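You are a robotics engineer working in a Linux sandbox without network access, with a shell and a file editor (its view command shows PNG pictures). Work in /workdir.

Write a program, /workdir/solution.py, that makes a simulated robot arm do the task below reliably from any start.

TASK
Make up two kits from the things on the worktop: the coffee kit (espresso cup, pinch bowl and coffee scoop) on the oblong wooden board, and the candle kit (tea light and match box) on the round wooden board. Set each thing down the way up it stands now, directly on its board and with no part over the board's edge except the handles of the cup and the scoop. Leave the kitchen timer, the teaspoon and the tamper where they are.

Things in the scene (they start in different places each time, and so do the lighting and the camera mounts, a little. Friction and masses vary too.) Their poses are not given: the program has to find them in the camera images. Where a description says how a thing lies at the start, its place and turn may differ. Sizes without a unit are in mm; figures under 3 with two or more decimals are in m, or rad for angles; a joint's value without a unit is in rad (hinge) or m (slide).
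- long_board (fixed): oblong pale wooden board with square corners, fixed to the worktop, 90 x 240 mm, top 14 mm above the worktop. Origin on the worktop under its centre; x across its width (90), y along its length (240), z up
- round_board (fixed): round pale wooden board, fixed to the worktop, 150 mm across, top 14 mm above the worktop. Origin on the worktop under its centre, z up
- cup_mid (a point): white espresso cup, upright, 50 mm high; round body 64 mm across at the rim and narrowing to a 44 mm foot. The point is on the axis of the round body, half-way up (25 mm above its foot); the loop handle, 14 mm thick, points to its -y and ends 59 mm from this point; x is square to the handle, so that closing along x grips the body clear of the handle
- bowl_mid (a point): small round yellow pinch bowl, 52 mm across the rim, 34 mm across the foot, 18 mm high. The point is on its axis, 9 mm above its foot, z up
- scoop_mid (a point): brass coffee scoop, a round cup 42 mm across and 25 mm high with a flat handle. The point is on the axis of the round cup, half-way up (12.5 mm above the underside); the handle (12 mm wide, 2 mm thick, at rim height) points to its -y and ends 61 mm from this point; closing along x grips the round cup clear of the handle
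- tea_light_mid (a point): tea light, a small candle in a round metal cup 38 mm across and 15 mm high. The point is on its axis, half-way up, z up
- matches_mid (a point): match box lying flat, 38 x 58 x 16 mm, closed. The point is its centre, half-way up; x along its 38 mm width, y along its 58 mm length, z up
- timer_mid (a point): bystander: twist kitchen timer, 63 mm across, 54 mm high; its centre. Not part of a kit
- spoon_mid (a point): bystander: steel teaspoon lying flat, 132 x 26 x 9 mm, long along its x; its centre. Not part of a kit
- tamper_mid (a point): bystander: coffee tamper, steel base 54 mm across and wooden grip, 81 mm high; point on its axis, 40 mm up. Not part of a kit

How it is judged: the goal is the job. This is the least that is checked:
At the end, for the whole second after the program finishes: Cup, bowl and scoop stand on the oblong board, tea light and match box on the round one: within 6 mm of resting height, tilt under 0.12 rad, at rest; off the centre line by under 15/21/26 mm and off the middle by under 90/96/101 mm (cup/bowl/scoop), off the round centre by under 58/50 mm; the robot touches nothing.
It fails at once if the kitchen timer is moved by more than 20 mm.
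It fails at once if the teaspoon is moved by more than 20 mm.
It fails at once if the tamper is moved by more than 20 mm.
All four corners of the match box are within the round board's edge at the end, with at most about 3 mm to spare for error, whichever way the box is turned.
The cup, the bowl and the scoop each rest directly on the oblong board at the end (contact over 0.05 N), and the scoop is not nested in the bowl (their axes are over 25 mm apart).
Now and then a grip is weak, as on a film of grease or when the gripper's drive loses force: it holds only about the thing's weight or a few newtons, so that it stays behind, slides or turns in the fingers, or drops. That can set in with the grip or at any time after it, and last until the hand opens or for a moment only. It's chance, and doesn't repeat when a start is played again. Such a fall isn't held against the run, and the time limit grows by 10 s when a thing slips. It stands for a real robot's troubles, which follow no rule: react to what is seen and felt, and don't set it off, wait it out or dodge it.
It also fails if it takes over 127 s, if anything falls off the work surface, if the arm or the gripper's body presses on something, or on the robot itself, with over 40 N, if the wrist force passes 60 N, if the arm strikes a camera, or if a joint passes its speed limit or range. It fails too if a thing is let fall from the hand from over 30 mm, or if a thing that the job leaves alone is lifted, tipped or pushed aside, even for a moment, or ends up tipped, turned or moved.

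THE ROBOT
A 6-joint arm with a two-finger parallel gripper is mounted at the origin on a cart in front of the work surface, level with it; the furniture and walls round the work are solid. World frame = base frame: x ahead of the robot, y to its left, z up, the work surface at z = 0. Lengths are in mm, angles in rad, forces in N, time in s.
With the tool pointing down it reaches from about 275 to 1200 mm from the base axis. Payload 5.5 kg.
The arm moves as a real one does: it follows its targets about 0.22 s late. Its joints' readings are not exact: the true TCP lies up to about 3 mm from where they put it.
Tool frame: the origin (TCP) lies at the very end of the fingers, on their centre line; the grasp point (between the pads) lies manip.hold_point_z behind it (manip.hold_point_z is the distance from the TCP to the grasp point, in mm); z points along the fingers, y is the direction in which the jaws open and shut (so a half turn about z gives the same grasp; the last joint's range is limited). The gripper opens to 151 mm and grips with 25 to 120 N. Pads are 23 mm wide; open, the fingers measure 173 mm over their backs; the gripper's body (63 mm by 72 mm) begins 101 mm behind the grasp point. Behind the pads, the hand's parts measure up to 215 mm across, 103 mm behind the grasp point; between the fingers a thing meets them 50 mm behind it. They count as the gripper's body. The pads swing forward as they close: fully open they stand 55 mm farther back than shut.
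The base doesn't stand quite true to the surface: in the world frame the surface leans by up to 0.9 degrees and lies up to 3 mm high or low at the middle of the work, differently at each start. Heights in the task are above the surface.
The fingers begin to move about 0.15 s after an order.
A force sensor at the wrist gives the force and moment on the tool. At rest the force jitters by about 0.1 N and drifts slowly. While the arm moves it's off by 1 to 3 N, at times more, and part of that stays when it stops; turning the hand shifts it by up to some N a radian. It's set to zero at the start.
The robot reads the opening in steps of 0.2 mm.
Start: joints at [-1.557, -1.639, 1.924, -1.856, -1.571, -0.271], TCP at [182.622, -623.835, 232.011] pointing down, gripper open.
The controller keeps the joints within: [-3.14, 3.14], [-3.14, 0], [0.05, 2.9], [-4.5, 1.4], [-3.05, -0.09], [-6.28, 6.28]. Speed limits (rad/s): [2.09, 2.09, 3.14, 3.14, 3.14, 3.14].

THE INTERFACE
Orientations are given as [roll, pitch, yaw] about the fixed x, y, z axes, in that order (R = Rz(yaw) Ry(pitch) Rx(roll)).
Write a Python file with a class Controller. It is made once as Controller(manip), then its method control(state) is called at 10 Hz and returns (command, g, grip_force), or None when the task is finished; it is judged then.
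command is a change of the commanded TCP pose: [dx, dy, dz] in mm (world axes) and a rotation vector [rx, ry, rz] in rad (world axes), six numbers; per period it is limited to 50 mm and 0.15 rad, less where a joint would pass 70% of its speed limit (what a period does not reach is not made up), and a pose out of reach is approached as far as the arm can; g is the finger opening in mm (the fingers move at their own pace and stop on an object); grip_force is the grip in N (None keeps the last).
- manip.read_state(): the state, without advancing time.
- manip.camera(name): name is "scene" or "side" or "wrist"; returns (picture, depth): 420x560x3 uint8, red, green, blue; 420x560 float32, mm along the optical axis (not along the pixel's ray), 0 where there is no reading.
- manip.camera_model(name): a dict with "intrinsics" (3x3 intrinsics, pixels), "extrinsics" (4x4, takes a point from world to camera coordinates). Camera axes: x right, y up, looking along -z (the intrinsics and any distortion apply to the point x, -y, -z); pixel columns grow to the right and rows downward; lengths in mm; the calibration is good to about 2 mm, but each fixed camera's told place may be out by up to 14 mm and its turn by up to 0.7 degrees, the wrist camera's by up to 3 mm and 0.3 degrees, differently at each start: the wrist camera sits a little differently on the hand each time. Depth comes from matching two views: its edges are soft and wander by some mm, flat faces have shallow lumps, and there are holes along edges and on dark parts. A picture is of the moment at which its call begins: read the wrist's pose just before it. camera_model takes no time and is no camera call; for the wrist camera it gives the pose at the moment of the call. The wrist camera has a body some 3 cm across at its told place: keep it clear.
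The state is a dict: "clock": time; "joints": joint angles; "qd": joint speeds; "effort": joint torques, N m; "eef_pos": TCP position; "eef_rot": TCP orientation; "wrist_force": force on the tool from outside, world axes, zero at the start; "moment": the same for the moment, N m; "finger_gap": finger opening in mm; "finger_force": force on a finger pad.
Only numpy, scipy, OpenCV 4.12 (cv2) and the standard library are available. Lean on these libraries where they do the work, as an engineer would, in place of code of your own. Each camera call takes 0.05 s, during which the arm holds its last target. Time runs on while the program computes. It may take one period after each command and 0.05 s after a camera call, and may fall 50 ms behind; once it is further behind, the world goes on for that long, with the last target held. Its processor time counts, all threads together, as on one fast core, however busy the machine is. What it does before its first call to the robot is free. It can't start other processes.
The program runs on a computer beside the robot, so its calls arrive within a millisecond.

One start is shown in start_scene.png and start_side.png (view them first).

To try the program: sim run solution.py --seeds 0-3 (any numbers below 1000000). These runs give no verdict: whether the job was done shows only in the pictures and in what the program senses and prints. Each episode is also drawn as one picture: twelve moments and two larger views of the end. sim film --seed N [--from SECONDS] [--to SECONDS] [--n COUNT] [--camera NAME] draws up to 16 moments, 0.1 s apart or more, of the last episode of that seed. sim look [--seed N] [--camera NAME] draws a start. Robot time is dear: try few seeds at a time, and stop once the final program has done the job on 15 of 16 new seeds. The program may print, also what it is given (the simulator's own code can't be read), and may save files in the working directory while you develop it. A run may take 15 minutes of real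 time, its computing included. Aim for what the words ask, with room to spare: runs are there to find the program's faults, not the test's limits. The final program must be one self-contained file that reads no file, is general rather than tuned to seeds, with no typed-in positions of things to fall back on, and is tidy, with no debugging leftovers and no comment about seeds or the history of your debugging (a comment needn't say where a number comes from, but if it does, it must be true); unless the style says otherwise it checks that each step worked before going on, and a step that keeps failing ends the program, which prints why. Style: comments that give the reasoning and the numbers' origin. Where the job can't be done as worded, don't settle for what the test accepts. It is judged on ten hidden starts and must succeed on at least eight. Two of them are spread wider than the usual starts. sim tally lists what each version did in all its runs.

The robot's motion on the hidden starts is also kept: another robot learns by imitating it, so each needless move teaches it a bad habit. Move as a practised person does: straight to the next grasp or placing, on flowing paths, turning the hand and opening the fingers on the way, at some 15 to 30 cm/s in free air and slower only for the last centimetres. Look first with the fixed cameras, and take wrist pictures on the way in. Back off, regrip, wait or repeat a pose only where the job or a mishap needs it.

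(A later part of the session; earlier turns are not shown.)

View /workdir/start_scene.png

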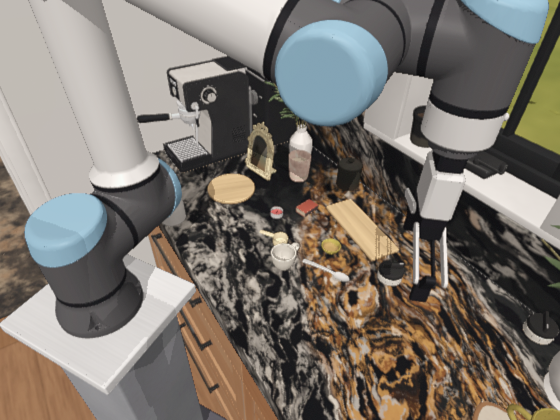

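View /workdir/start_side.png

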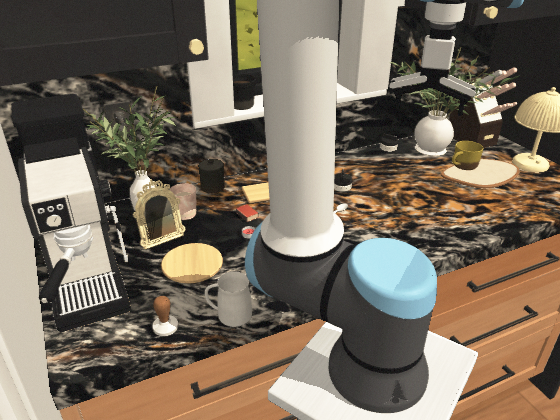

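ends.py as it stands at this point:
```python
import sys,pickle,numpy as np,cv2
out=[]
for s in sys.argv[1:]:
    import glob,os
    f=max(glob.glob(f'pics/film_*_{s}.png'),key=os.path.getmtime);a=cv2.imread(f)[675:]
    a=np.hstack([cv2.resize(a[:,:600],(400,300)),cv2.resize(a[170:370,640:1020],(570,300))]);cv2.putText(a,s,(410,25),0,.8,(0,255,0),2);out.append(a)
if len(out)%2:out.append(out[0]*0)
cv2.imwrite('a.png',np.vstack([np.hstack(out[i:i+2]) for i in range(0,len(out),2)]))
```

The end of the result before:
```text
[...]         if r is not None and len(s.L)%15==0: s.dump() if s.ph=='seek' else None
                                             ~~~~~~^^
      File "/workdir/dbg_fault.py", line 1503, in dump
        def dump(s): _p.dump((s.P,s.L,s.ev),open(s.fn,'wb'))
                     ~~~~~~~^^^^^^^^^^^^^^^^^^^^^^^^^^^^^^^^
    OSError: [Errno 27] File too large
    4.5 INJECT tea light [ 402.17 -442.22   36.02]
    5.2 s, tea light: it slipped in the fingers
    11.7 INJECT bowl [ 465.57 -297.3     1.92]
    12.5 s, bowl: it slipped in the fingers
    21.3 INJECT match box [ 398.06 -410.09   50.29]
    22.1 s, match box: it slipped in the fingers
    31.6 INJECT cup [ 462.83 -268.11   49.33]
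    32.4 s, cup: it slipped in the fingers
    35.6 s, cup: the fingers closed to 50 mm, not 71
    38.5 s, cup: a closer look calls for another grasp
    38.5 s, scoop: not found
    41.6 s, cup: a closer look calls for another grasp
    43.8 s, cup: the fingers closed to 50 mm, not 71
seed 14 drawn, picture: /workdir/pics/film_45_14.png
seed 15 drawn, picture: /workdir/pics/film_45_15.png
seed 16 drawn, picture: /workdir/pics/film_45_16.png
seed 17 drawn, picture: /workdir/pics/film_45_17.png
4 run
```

```bash
cd /workdir; python3 ends.py 14 15 16 17; rm data/run1[4-7].pkl; sim film --seed 15 --from 17 --to 25 --n 12 --camera wrist; sim film --seed 14 --from 26 --to 41 --n 12 --camera wrist; wc solution.py; du -sh data
```

View /workdir/a.png

```text
picture: /workdir/pics/part_0_15.png
picture: /workdir/pics/part_1_14.png
 1489  8781 74291 solution.py
788M	data
```

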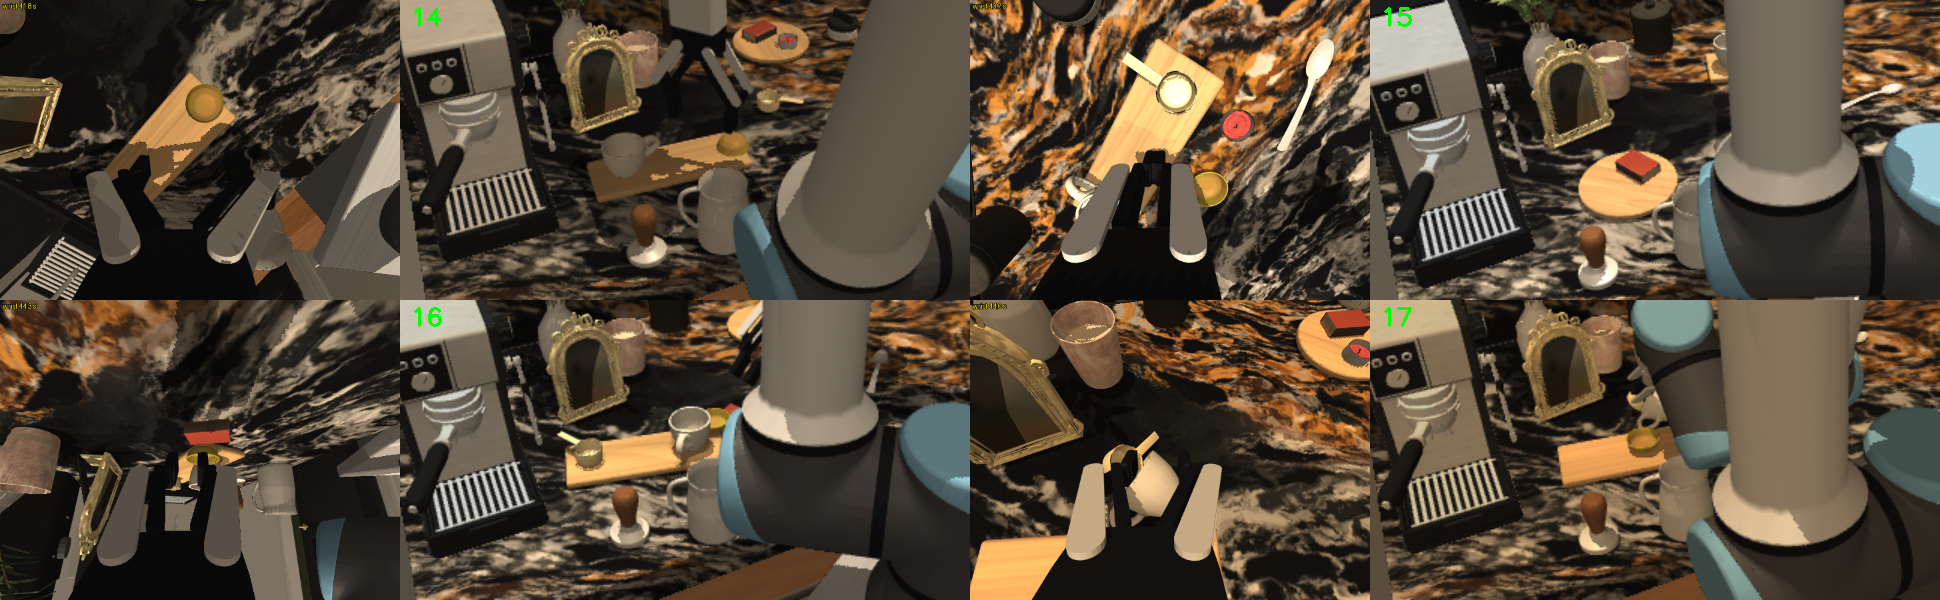

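View /workdir/pics/part_0_15.png

View /workdir/pics/part_1_14.png

```bash
cd /workdir; grep -n -E '^(class|# ----)' solution.py; sed -n '/^class Plan/,$p' solution.py
```

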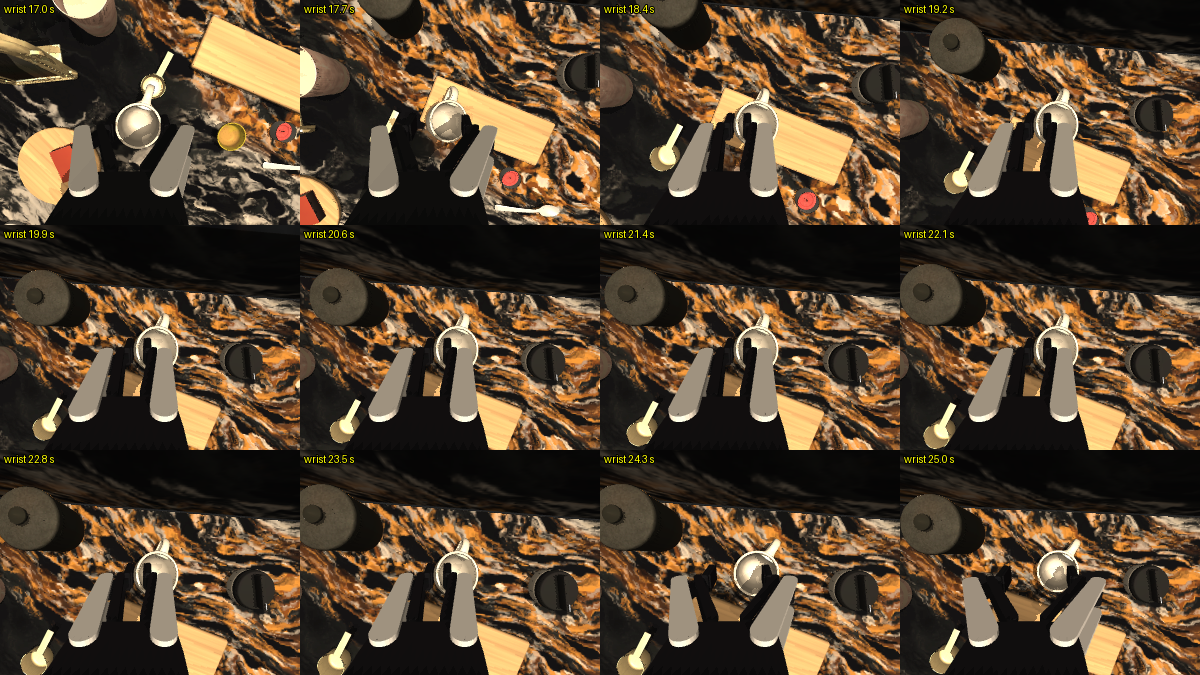

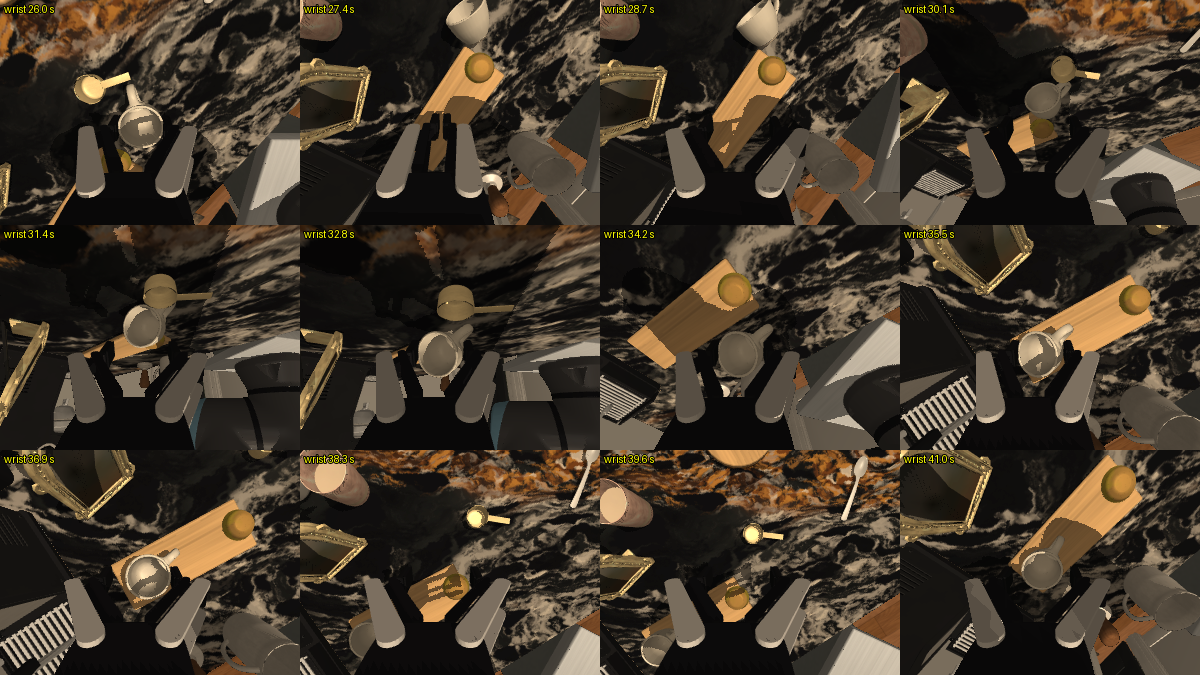

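```text
41:class Mishap(Exception):
45:class GiveUp(Exception):
49:# ---------------------------------------------------------------- geometry
125:# ---------------------------------------------------------------- the robot's shape
197:# ---------------------------------------------------------------- pictures
215:class View:
320:# ---------------------------------------------------------------- things and boards
362:class Thing:
461:class Board:
542:# ---------------------------------------------------------------- what is where
544:class World:
816:# ---------------------------------------------------------------- planning
818:class Space:
889:class Arc:
963:class Plan:
1087:# ---------------------------------------------------------------- the job
1089:class Controller:
class Plan:
    """How to take one thing and where to put it: the least turning that leaves room."""

    LEANS = np.radians(np.arange(-48, 49, 6))
    TURNS = np.radians(np.arange(-180, 180, 15))

    def __init__(self, world, thing, hand):
        self.thing, self.space = thing, Space(world, without=thing)
        self.heading = self._heading()
        self.workable = False
        # A thing that has come to lie against a board's edge can be taken only higher up.
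        for self.lift in (0.0, 7.0, BOARD_TOP) if thing.mishaps else (0.0,):
            self._choose(world, hand)
            if self.workable:
                break

    def _heading(self):
        pose = self.thing.pose
        return heading_of(pose) if tilt_of(pose) < 0.7 else np.arctan2(pose[1, 2], pose[0, 2])

    def _cost(self, hands, width):
        room = self.space.room(*hand_discs(hands, width))
        arm = self.space.arm_room(above(hands, 60.0))
        return shortfall(room, 18) + 2 * shortfall(arm, 28) + 100 * ((room < 4) | (arm < 8))

    def _choose(self, world, hand):
        thing, pose, turns, leans = self.thing, self.thing.pose, self.TURNS, self.LEANS
        yaws = hand[3] + wrap(self.heading + turns - hand[3])
        # The last joint reads base angle minus yaw: go the long way round before it winds up.
        centre = base_angle(np.r_[pose[:3, 3], 0, 0])[0]
        yaws -= 2 * np.pi * np.sign(yaws - centre) * (abs(yaws - centre) > 5.2)
        forward, closing = np.moveaxis(turn_z(yaws), -1, 0)[:2]
        widths = np.ptp(thing.body @ (closing @ pose[:3, :3]).T, axis=0)
        skew = abs(closing @ pose[:3, :3])
        awkward = 8 * skew[:, 2] ** 2 + 0.5 * abs(yaws - hand[3])
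        if thing.is_box:      # flat on two faces
            awkward += 100 * (skew.max(1) < min(0.99, skew.max() - 0.01)) + widths / 100
        if thing.has_handle:  # up to 30 degrees off square the pads stay well clear of the handle
            awkward += 100 * (skew[:, 1] > 0.55) + 1.5 * skew[:, 1] ** 2
        grasps = grasp_pose(thing, pose, yaws, leans[:, None], widths, self.lift)
        take = self._cost(grasps, widths) + awkward + 2 * abs(leans[:, None])

        # A tilted thing is stood up by changing the lean between taking it and putting it down.
        righting = -np.arctan2(forward @ pose[:3, 2], pose[2, 2])
        end_lean = np.rint((leans[:, None] + righting - leans[0]) / (leans[1] - leans[0]))
        reachable = np.clip(end_lean, 0, len(leans) - 1).astype(int)
        take += 2 * (end_lean - reachable) ** 2 + abs(leans[reachable])
        count = len(turns)
        end_yaw = (np.arange(count)[:, None] + np.arange(count) - count // 2) % count
        layouts, totals = world.open_layouts(thing), []
        sizes = np.unique(np.round(widths[awkward < 100] / 5)) * 5
        for layout in layouts:
            spot = thing.board.spot(layout, thing)
            total = np.full((len(leans), count, count), 1000.0)
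            for size in sizes:
                puts = grasp_pose(thing, frame(np.eye(3), spot), yaws, leans[:, None], size)
                put = self._cost(puts, size)[reachable[..., None], end_yaw]
                total = np.where((abs(widths - size) <= 2.5)[:, None], put, total)
            wound = abs(yaws[:, None] + turns - base_angle(np.r_[spot, 0, 0])[0]) > 5.6
            totals.append(total + take[..., None] + self._crowding(world, layout) + 100 * wound
                          + 0.5 * abs(turns) + length(spot - pose[:3, 3]) / 300)
        totals = np.array(totals)

        for _ in range(8):
            index = which, lean, yaw, turn = np.unravel_index(totals.argmin(), totals.shape)
            if totals[index] >= 100:
                return
            self.yaw, self.lean, self.width = yaws[yaw], leans[lean], widths[yaw]
            self.layout, self.turn, self.cost = layouts[which], turns[turn], totals[index]
            self.end_lean = leans[reachable[lean, yaw]]
            grasp = self.grasp()
            hold = np.linalg.inv(hand_frame(grasp)) @ pose
            put = self.put(hold, grasp[3] + self.turn)
            if Arc(self.space, grasp, put, self.width, apply(hold, thing.samples[:60])).safe:
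                self.workable = True
                return
            totals[which, lean, max(yaw - 1, 0):yaw + 2] = np.inf

    def _crowding(self, world, layout):
        """For each turn on the way, how tightly the thing itself would then stand."""
        thing, board = self.thing, self.thing.board
        level = Rotation.align_vectors([[0, 0, 1]], [thing.pose[:3, 2]])[0].as_matrix()
        turns = turn_z(self.TURNS) @ level @ thing.pose[:3, :3]
        points = thing.samples @ np.swapaxes(turns, 1, 2) + board.spot(layout, thing)
        points[..., 2] = points[..., 2].clip(BOARD_TOP + TIP_HEIGHT)
        room = self.space.room(points, 0)
        for other in world.fellows(thing):
            if not world.in_place(other):
                apart = length(points[..., :2] - board.spot(layout, other)[:2]).min(1)
                room = np.minimum(room, apart - other.radius)
        aloof = self.space.from_strangers[cells(points)].min(1)
        return 2 * shortfall(room, 22) + 2 * shortfall(aloof, 35) + 100 * (room < 4)

    def grasp(self):
        """The grasp for the thing's latest pose."""
        thing = self.thing
        turned_by = wrap(self._heading() - self.heading) if thing.has_handle or thing.is_box else 0
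        if thing.is_box:
            turned_by = wrap(2 * turned_by) / 2
        return grasp_pose(thing, thing.pose, self.yaw + turned_by, self.lean, self.width, self.lift)

    def put(self, hold, yaw):
        """The hand pose that stands the thing on its spot, given its pose in the hand."""
        hand = np.array([0, 0, 0, yaw, self.end_lean])
        held = hand_frame(hand) @ hold
        middle = apply(held, np.array([0, 0, self.thing.height / 2]))
        lowest = apply(held, self.thing.body)[:, 2].min()
        hand[:3] = self.thing.board.spot(self.layout, self.thing) - [*middle[:2], lowest]
        return hand

    def room(self, hand):
        return self.space.room(*hand_discs(hand, self.width))

    def covered(self):
        """Whether lifting the thing might catch something above it, such as a handle."""
        points = apply(self.thing.pose, self.thing.samples)
        points[:, 2] = points[:, 2].max() + 4
        return self.space.room(points, 0) < 6

    def opening(self, hand, most):
        """An opening that shares the free room between the thing and its neighbours."""
        return self.width + 2 * np.clip(self.room(hand) / 2, 3.5, most)


# ---------------------------------------------------------------- the job

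class Controller:
    """The steps are generators that set the hand's target and yield once per control period."""

    def __init__(self, manip):
        self.manip, self.world = manip, World()
        self.steps = self.job()
        self.state = None
        self.hand = self.gap = None  # the targets
        self.sent = None             # the world pose that the commands so far add up to
        self.plane = None            # follows the measured worktop gently
        self.shot = None             # wrist picture waiting for the next period's computing time
        self.shot_at = 0.0
        self.held = self.hold = self.held_gap = None  # thing in hand, its pose there, the gap
        self.free_force = None       # what the wrist sensor reads while nothing is touched

    def control(self, state):
        self.state = state
        try:
            next(self.steps)
        except StopIteration:
            return None
        except GiveUp as reason:
            print(f"Stopped: {reason}")
            return None
        self.plane += 0.5 * (self.world.plane - self.plane)
        target = hand_frame(above(self.hand, plane_height(self.plane, self.hand)))
        shift = target[:3, 3] - self.sent[:3, 3]
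        turn = Rotation.from_matrix(target[:3, :3] @ self.sent[:3, :3].T).as_rotvec()
        shift *= 45 / max(length(shift), 45)  # inside the limits, so that no command is cut short
        turn *= 0.145 / max(length(turn), 0.145)
        self.sent = frame(Rotation.from_rotvec(turn).as_matrix() @ self.sent[:3, :3],
                          self.sent[:3, 3] + shift)
        return np.r_[shift, turn], float(self.gap), GRIP_FORCE

    def job(self):
        world = self.world
        self.sent = View.tool_frame(self.state)
        self.hand = np.r_[self.state["eef_pos"], self.state["eef_rot"][2], 0]
        self.gap = self.state["finger_gap"]
        world.survey(*map(self.shoot, ("scene", "side", "wrist")), self.hand)
        self.plane = world.plane.copy()
        self.hand = self.actual()
        while True:
            waiting = [thing for thing in world.things if not world.in_place(thing)]
            unchecked = [thing for thing in world.things if not thing.confirmed]
            if waiting:
                yield from self.move_one(waiting)
            elif unchecked:
                yield from self.inspect(unchecked[0])
            else:
                print(f"Both kits are made up and checked after {self.state['clock']:.1f} s.")
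                return

    def move_one(self, waiting):
        plan = self.next_plan([thing for thing in waiting if thing.pose is not None])
        yield from self.await_opening()
        if plan is None:
            thing = min(waiting, key=lambda thing: (thing.pose is not None, thing.mishaps))
            self.note(thing, "not found" if thing.pose is None else "no room to take or place it")
            yield from self.seek(thing)
            return
        try:
            if (yield from self.reach(plan)):
                yield from self.grip(plan)
                yield from self.carry(plan)
                yield from self.release(plan)
        except Mishap as mishap:
            if self.held is not None:
                yield from self.set_aside()
            self.note(plan.thing, mishap)
            yield from self.seek(plan.thing)

    def note(self, thing, trouble):
        thing.mishaps += 1
        print(f"{self.state['clock']:.1f} s, {thing.name}: {trouble}")
        if thing.mishaps > MAX_MISHAPS:
            raise GiveUp(f"the {thing.name} keeps failing ({trouble})")

    def next_plan(self, things):
        """Begin the shortest round of all things, unless its first is still hemmed in."""
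        def empty_travel(order):
            stops = [self.hand[:2]] + [thing.board.place[:2] for thing in order]
            return sum(length(thing.pose[:2, 3] - stop) for thing, stop in zip(order, stops))

        tight = []
        rounds = sorted(permutations(things), key=empty_travel) if things else []
        for thing in dict.fromkeys(order[0] for order in rounds):
            plan = Plan(self.world, thing, self.hand)
            if plan.workable:
                if plan.room(plan.grasp()) > 13 and not plan.covered():
                    return plan
                tight.append(plan)
        return min(tight, key=lambda plan: (plan.covered(), plan.cost), default=None)

    # ---- senses

    def actual(self):
        """The hand pose that the joints report."""
        position, (_, lean, yaw) = self.state["eef_pos"], self.state["eef_rot"]
        return above(np.r_[position, self.hand[3] + wrap(yaw - self.hand[3]), lean],
                     -plane_height(self.plane, position))

    def shoot(self, name):
        state, model = self.manip.read_state(), self.manip.camera_model(name)
        return Shot(name, *self.manip.camera(name), model, state)

    def glance(self, wanted):
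        """Work through the last wrist picture, or take one; tell whether there is news."""
        if self.shot is not None:
            view, self.shot = self.world.view(self.shot, self.hand), None
            if self.held is None:
                self.world.absorb(view)
            else:
                self.check_hold(view)
                self.world.absorb(view, self.held, apply(view.tool @ self.hold, self.held.samples))
            return True
        if not wanted and self.state["clock"] > self.shot_at + 0.6:
            model = self.manip.camera_model("wrist")
            wanted = any(self.world.in_sight(thing, model, self.state)
                         for thing in self.world.things
                         if thing.pose is not None and not thing.confirmed)
        if wanted:
            self.shot, self.shot_at = self.shoot("wrist"), self.state["clock"]
        return False

    def check_hold(self, view):
        """See how the thing sits in the fingers now; it may have slid or turned."""
        thing, expected = self.held, view.tool @ self.hold
        points, _ = self.world.standing_out(view, thing, expected[:3, 3])
        pose = thing.fit(expected, points, view.noise, free=False)
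        best = thing.agreement(pose, view)[1]
        pivot = apply(expected, np.array([0, 0, thing.grip_height]))
        for angle in (0, 0.5, -0.5, 1.0, -1.0):
            turn = Rotation.from_rotvec(angle * view.tool[:3, 1]).as_matrix()
            loose = thing.fit(frame(turn, pivot - turn @ pivot) @ expected, points, view.noise, True)
            borne = thing.agreement(loose, view)[1]
            shifted = abs(apply(loose, thing.samples) - apply(pose, thing.samples))[:, 2].max()
            if borne > best - 0.02 and shifted > 3:  # less than that is the fit's own scatter
                pose, best = loose, borne
            if best > 0.8:
                break
        if best > 0.65:
            self.hold = np.linalg.inv(view.tool) @ pose

    # ---- motion

    def fly(self, arc, steer=None, tolerance=3.0, force_limit=15.0):
        """Follow an arc to its end, or until the hand meets something; tell whether it did.

        Each period steer(tick, sink_tick) gives the latest goal, and whether to go on down to it.
        """
        tick, sink_tick, waited = 0, -arc.sink_at, 0
        goal, correction = arc.goal, np.zeros(5)
        forces = [self.state["wrist_force"]]
        while True:
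            may_sink = True
            if steer:
                goal, may_sink = steer(tick, sink_tick)
            if goal is None:
                return False
            # The sensor wanders with the motion, so compare with what it read a moment ago.
            self.free_force = np.median(forces[-6:], axis=0)
            push = self.state["wrist_force"] - self.free_force
            forces.append(self.state["wrist_force"])
            if (sink_tick > 1 and push[2] > force_limit) or (tick > 5 and length(push) > 25):
                self.hand = self.actual()
                return True
            bound = np.array([10, 10, 10, 0.08, 0.05])
            correction += np.clip(0.7 * (goal - arc.goal - correction), -bound, bound)
            self.hand = arc.pose(tick, sink_tick) + correction
            if sink_tick >= len(arc.sink) and tick >= arc.cross_at + len(arc.cross):
                if length((self.actual() - goal) * [1, 1, 1, 50, 50]) < tolerance:
                    self.hand = goal.copy()
                    return False
                waited += 1
                if waited > 30:
                    raise GiveUp("the arm does not reach its target")
                if waited % 8 == 0:  # at rest but off target: a command was cut short
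                    self.sent = View.tool_frame(self.state)
            yield
            tick += 1
            sink_tick += may_sink or sink_tick < -1

    def await_opening(self):
        """Keep still until the fingers have let go."""
        for _ in range(15):
            if self.manip.read_state()["finger_gap"] > self.gap - 4:
                return
            yield
        raise GiveUp("the fingers do not open")

    def reach(self, plan):
        """Bring the open fingers round a thing. False if the pictures call for a new plan."""
        thing, goal = plan.thing, plan.grasp()
        opening = plan.opening(goal, 10)
        arc = Arc(Space(self.world), self.hand, goal, max(opening, min(self.gap, 85)),
                  least_height=goal[2] + thing.height + 25)
        if not arc.safe:
            raise Mishap("no clear way to it")
        # From the start pose the hand may come most of the way down before the thing is confirmed.
        depth = (arc.cruise - goal[2]) * (1 - arc.sink)
        gate = int(np.sum(depth > thing.height + 25)) - 1
        crossed = arc.cross_at + len(arc.cross)
        stale, last_look = False, False

        def steer(tick, sink_tick):
            nonlocal goal, opening, stale, last_look
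            if tick >= arc.cross_at + 1:  # the fingers are clear of the last thing by now
                self.gap = opening
            leaving = tick == arc.cross_at + 3 and arc.cruise > arc.start[2] + 10
            arriving = tick >= crossed - 1 and not (last_look and thing.confirmed)
            last_look |= arriving and self.shot is None
            if self.glance(leaving or arriving) and not stale:
                stale = thing.pose is None or self.world.in_place(thing)
                if not stale:
                    fresh = plan.grasp()
                    plan.space = Space(self.world, without=thing)
                    stale = (length((fresh - arc.goal) * [1, 1, 2, 60, 0]) > 35
                             or plan.room(fresh) < 3
                             or plan.space.arm_room(above(fresh, 60.0)) < 5)
                    if not stale:
                        goal, opening = fresh, plan.opening(fresh, 10)
            if tick > crossed + 8 and not thing.confirmed:
                raise Mishap("not seen where it was expected")
            if stale and tick >= crossed:
                return None, False
            return goal, sink_tick < gate or (thing.confirmed and not stale)

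        if (yield from self.fly(arc, steer, tolerance=4.0)):
            raise Mishap("the fingers met something on the way")
        if stale:
            self.note(thing, "a closer look calls for another grasp")
        return not stale

    def grip(self, plan):
        thing = plan.thing
        before = opened = self.state["finger_gap"]
        self.gap, self.shot = plan.width + 1, None  # brake at the thing, so as not to strike it
        yield
        yield
        self.gap = 0.0
        yield
        for _ in range(15):
            yield
            gap = self.state["finger_gap"]
            firm = self.state["finger_force"] > 0.6 * GRIP_FORCE and abs(gap - plan.width) < 4
            if firm or gap < plan.width - 10 or (gap < opened - 2 and abs(gap - before) < 0.3):
                break
            before = gap
        if abs(gap - plan.width) > 7:
            self.gap = opened
            raise Mishap(f"the fingers closed to {gap:.0f} mm, not {plan.width:.0f}")
        self.held, self.held_gap = thing, gap
        self.hold = np.linalg.inv(hand_frame(self.actual())) @ thing.pose
        self.hold[1, 3] -= apply(self.hold, np.array([0, 0, thing.grip_height]))[1]  # centred
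        self.world.low[thing.footprint(8)] = 0
        thing.lose(thing.pose[:3, 3])

    def feel_hold(self):
        """The fingers close much further only if the thing has left them or twisted round."""
        if self.state["finger_gap"] < self.held_gap - 9:
            raise Mishap("it slipped in the fingers")
        self.held.last_place = (hand_frame(self.actual()) @ self.hold)[:2, 3]

    def carry(self, plan):
        """Take the held thing to its spot and lower it until the board bears it."""
        yaw = self.hand[3] + plan.turn
        goal = plan.put(self.hold, yaw)
        arc = Arc(plan.space, self.hand, goal, plan.width,
                  apply(self.hold, plan.thing.samples[:60]), goal[2] + 20)
        crossed = arc.cross_at + len(arc.cross)
        looks, gap_seen = [arc.cross_at + 3, crossed - 1], None

        def steer(tick, _):
            nonlocal goal, gap_seen
            self.feel_hold()
            stirred = gap_seen is not None and abs(self.state["finger_gap"] - gap_seen) > 0.7
            due = self.shot is None and (stirred or any(tick >= look for look in looks))
            if due:
                looks[:], gap_seen = [k for k in looks if k > tick], self.state["finger_gap"]
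            if self.glance(due):
                self.right(plan, yaw)
                goal = plan.put(self.hold, yaw)
            return above(goal, 1.2), True

        touched = yield from self.fly(arc, steer, tolerance=2.0, force_limit=4.0)
        if not touched:
            # The board's height is known to about 1 mm and a slippery grip passes on no force,
            # so do not go on pressing for a touch. Contact is stiff, some 40 N per mm: creep.
            yield from self.lower(0.4, goal[2] - 0.3, self.feel_hold)
        elif length((self.actual() - goal)[:3]) > 15:
            raise Mishap("it met something on the way")

    def lower(self, step, floor, watch=None):
        """Go down by a step each period until the load is borne or the floor height reached."""
        while (self.state["wrist_force"][2] - self.free_force[2] < 2.0
               and self.actual()[2] > floor and self.hand[2] > floor - 5):
            self.hand = above(self.hand, -step)
            yield
            if watch:
                watch()

    def set_aside(self):
        """After a mishap, put whatever the fingers still hold down on free worktop."""
        before = np.inf
        while before - self.state["finger_gap"] > 0.5 and self.state["finger_gap"] > 4:
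            before = self.state["finger_gap"]
            yield
        if self.state["finger_gap"] > 4:
            yield from self.go_near(self.hand[:2], max(self.hand[2], 60.0), berth=55)
            self.held.last_place = self.hand[:2].copy()
            yield from self.lower(0.9, TIP_HEIGHT + PAD_HALF_WIDTH * abs(self.hand[4]))
            self.hand[2] = self.actual()[2] + 2
        self.gap, self.held, self.shot = 2 * self.held.radius + 12, None, None

    def right(self, plan, yaw):
        """Lean the hand, as far as there is room, to stand up a thing that has turned in it."""
        upright = np.arctan2(-self.hold[0, 2], -self.hold[2, 2])
        planned = plan.end_lean
        if abs(upright - planned) < 0.1:
            return
        for plan.end_lean in np.linspace(np.clip(upright, -0.7, 0.7), planned, 6):
            put = plan.put(self.hold, yaw)
            if plan.room(above(put, 4.0)) > 4 and plan.space.arm_room(above(put, 60.0)) > 15:
                return

    def release(self, plan):
        here = self.actual()
        self.hand[2] = here[2] + 1.0  # takes back what the lagging arm would still press
        pose = hand_frame(here) @ self.hold
        middle = apply(pose, np.array([0, 0, plan.thing.height / 2]))
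        plan.thing.pose = frame(turn_z(heading_of(pose)), [*middle[:2], self.world.support(middle)])
        self.gap, self.held, self.shot = plan.opening(above(here, 3.0), 7), None, None
        yield

    def go_near(self, spot, height, berth=0.0):
        """Go as near to a spot as is safe, optionally over that much clear worktop."""
        space, (yaw, lean) = Space(self.world), self.hand[3:]
        goals = np.array([[*(spot + shift[:2]), height, yaw, tilt]
                          for shift in level_shifts(200, 20) for tilt in (np.clip(lean, -0.3, 0.3), 0)])
        goals = goals[(space.arm_room(goals) > 20) & (space.room(*hand_discs(goals, 85)) > 12)
                      & (space.layers[0][cells(goals)] >= berth)]
        for goal in goals[np.argsort(length(goals[:, :2] - spot), kind="stable")][:60:3]:
            arc = Arc(space, self.hand, goal, 85)
            if arc.safe:
                break
        else:
            raise GiveUp("there is no clear way on")
        if self.hand[2] < 40:  # what lies between the fingers is not known: go straight up first
            arc.cross_at, arc.sink_at = arc.cross_at + 2, arc.sink_at + 2
        if (yield from self.fly(arc, tolerance=12.0)):
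            yield from self.withdraw()

    def withdraw(self):
        """Rise straight up, clear of anything between the fingers."""
        start = self.hand
        for share in np.r_[ease(55 / STEP_VERTICAL, 3), 1, 1, 1]:
            self.hand = above(start, 55 * share)
            yield

    def hover(self, place, height):
        """Go where the wrist camera has a clear view of a place, just ahead of the fingers."""
        yield from self.go_near(place - 45 * turn_z(self.hand[3])[:2, 0], height)

    def look(self):
        view, self.shot = self.world.view(self.shoot("wrist"), self.hand), None
        self.world.absorb(view)
        return view

    def seek(self, thing):
        """Find a thing anew: from here, from above where it was, or where a fixed camera says."""
        world = self.world
        if thing.pose is not None:
            thing.lose(thing.pose[:3, 3])
        between = np.mean([board.place[:2] for board in world.boards], axis=0)
        place = between if thing.last_place is None else thing.last_place
        yield from self.await_opening()
        for height in (None, 80.0, 130.0, 200.0):
            if height:
                yield from self.hover(place, height)
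            view = self.look()
            if thing.pose is not None or world.search(thing, view, fallen=bool(height)):
                if tilt_of(thing.pose) > 0.5:  # leaning far may take the wrist where it hid the room
                    world.map_fixtures(world.view(self.shoot("scene"), self.actual()))
                return
            for name in ("scene", "side") if height else ():
                if world.search(thing, world.view(self.shoot(name), self.actual())):
                    thing.lose(thing.pose[:3, 3])
                    place = thing.last_place
                    break
        thing.last_place = None

    def inspect(self, thing):
        """Withdraw from a thing just set down, or go back to one, and see that it stands well."""
        yield from self.await_opening()
        if length(thing.pose[:3, 3] - self.hand[:3]) < 35:
            yield from self.withdraw()
        else:
            self.note(thing, "not yet seen on its board")
            yield from self.hover(thing.pose[:2, 3], 70.0 + 20 * thing.mishaps)
        self.look()
```

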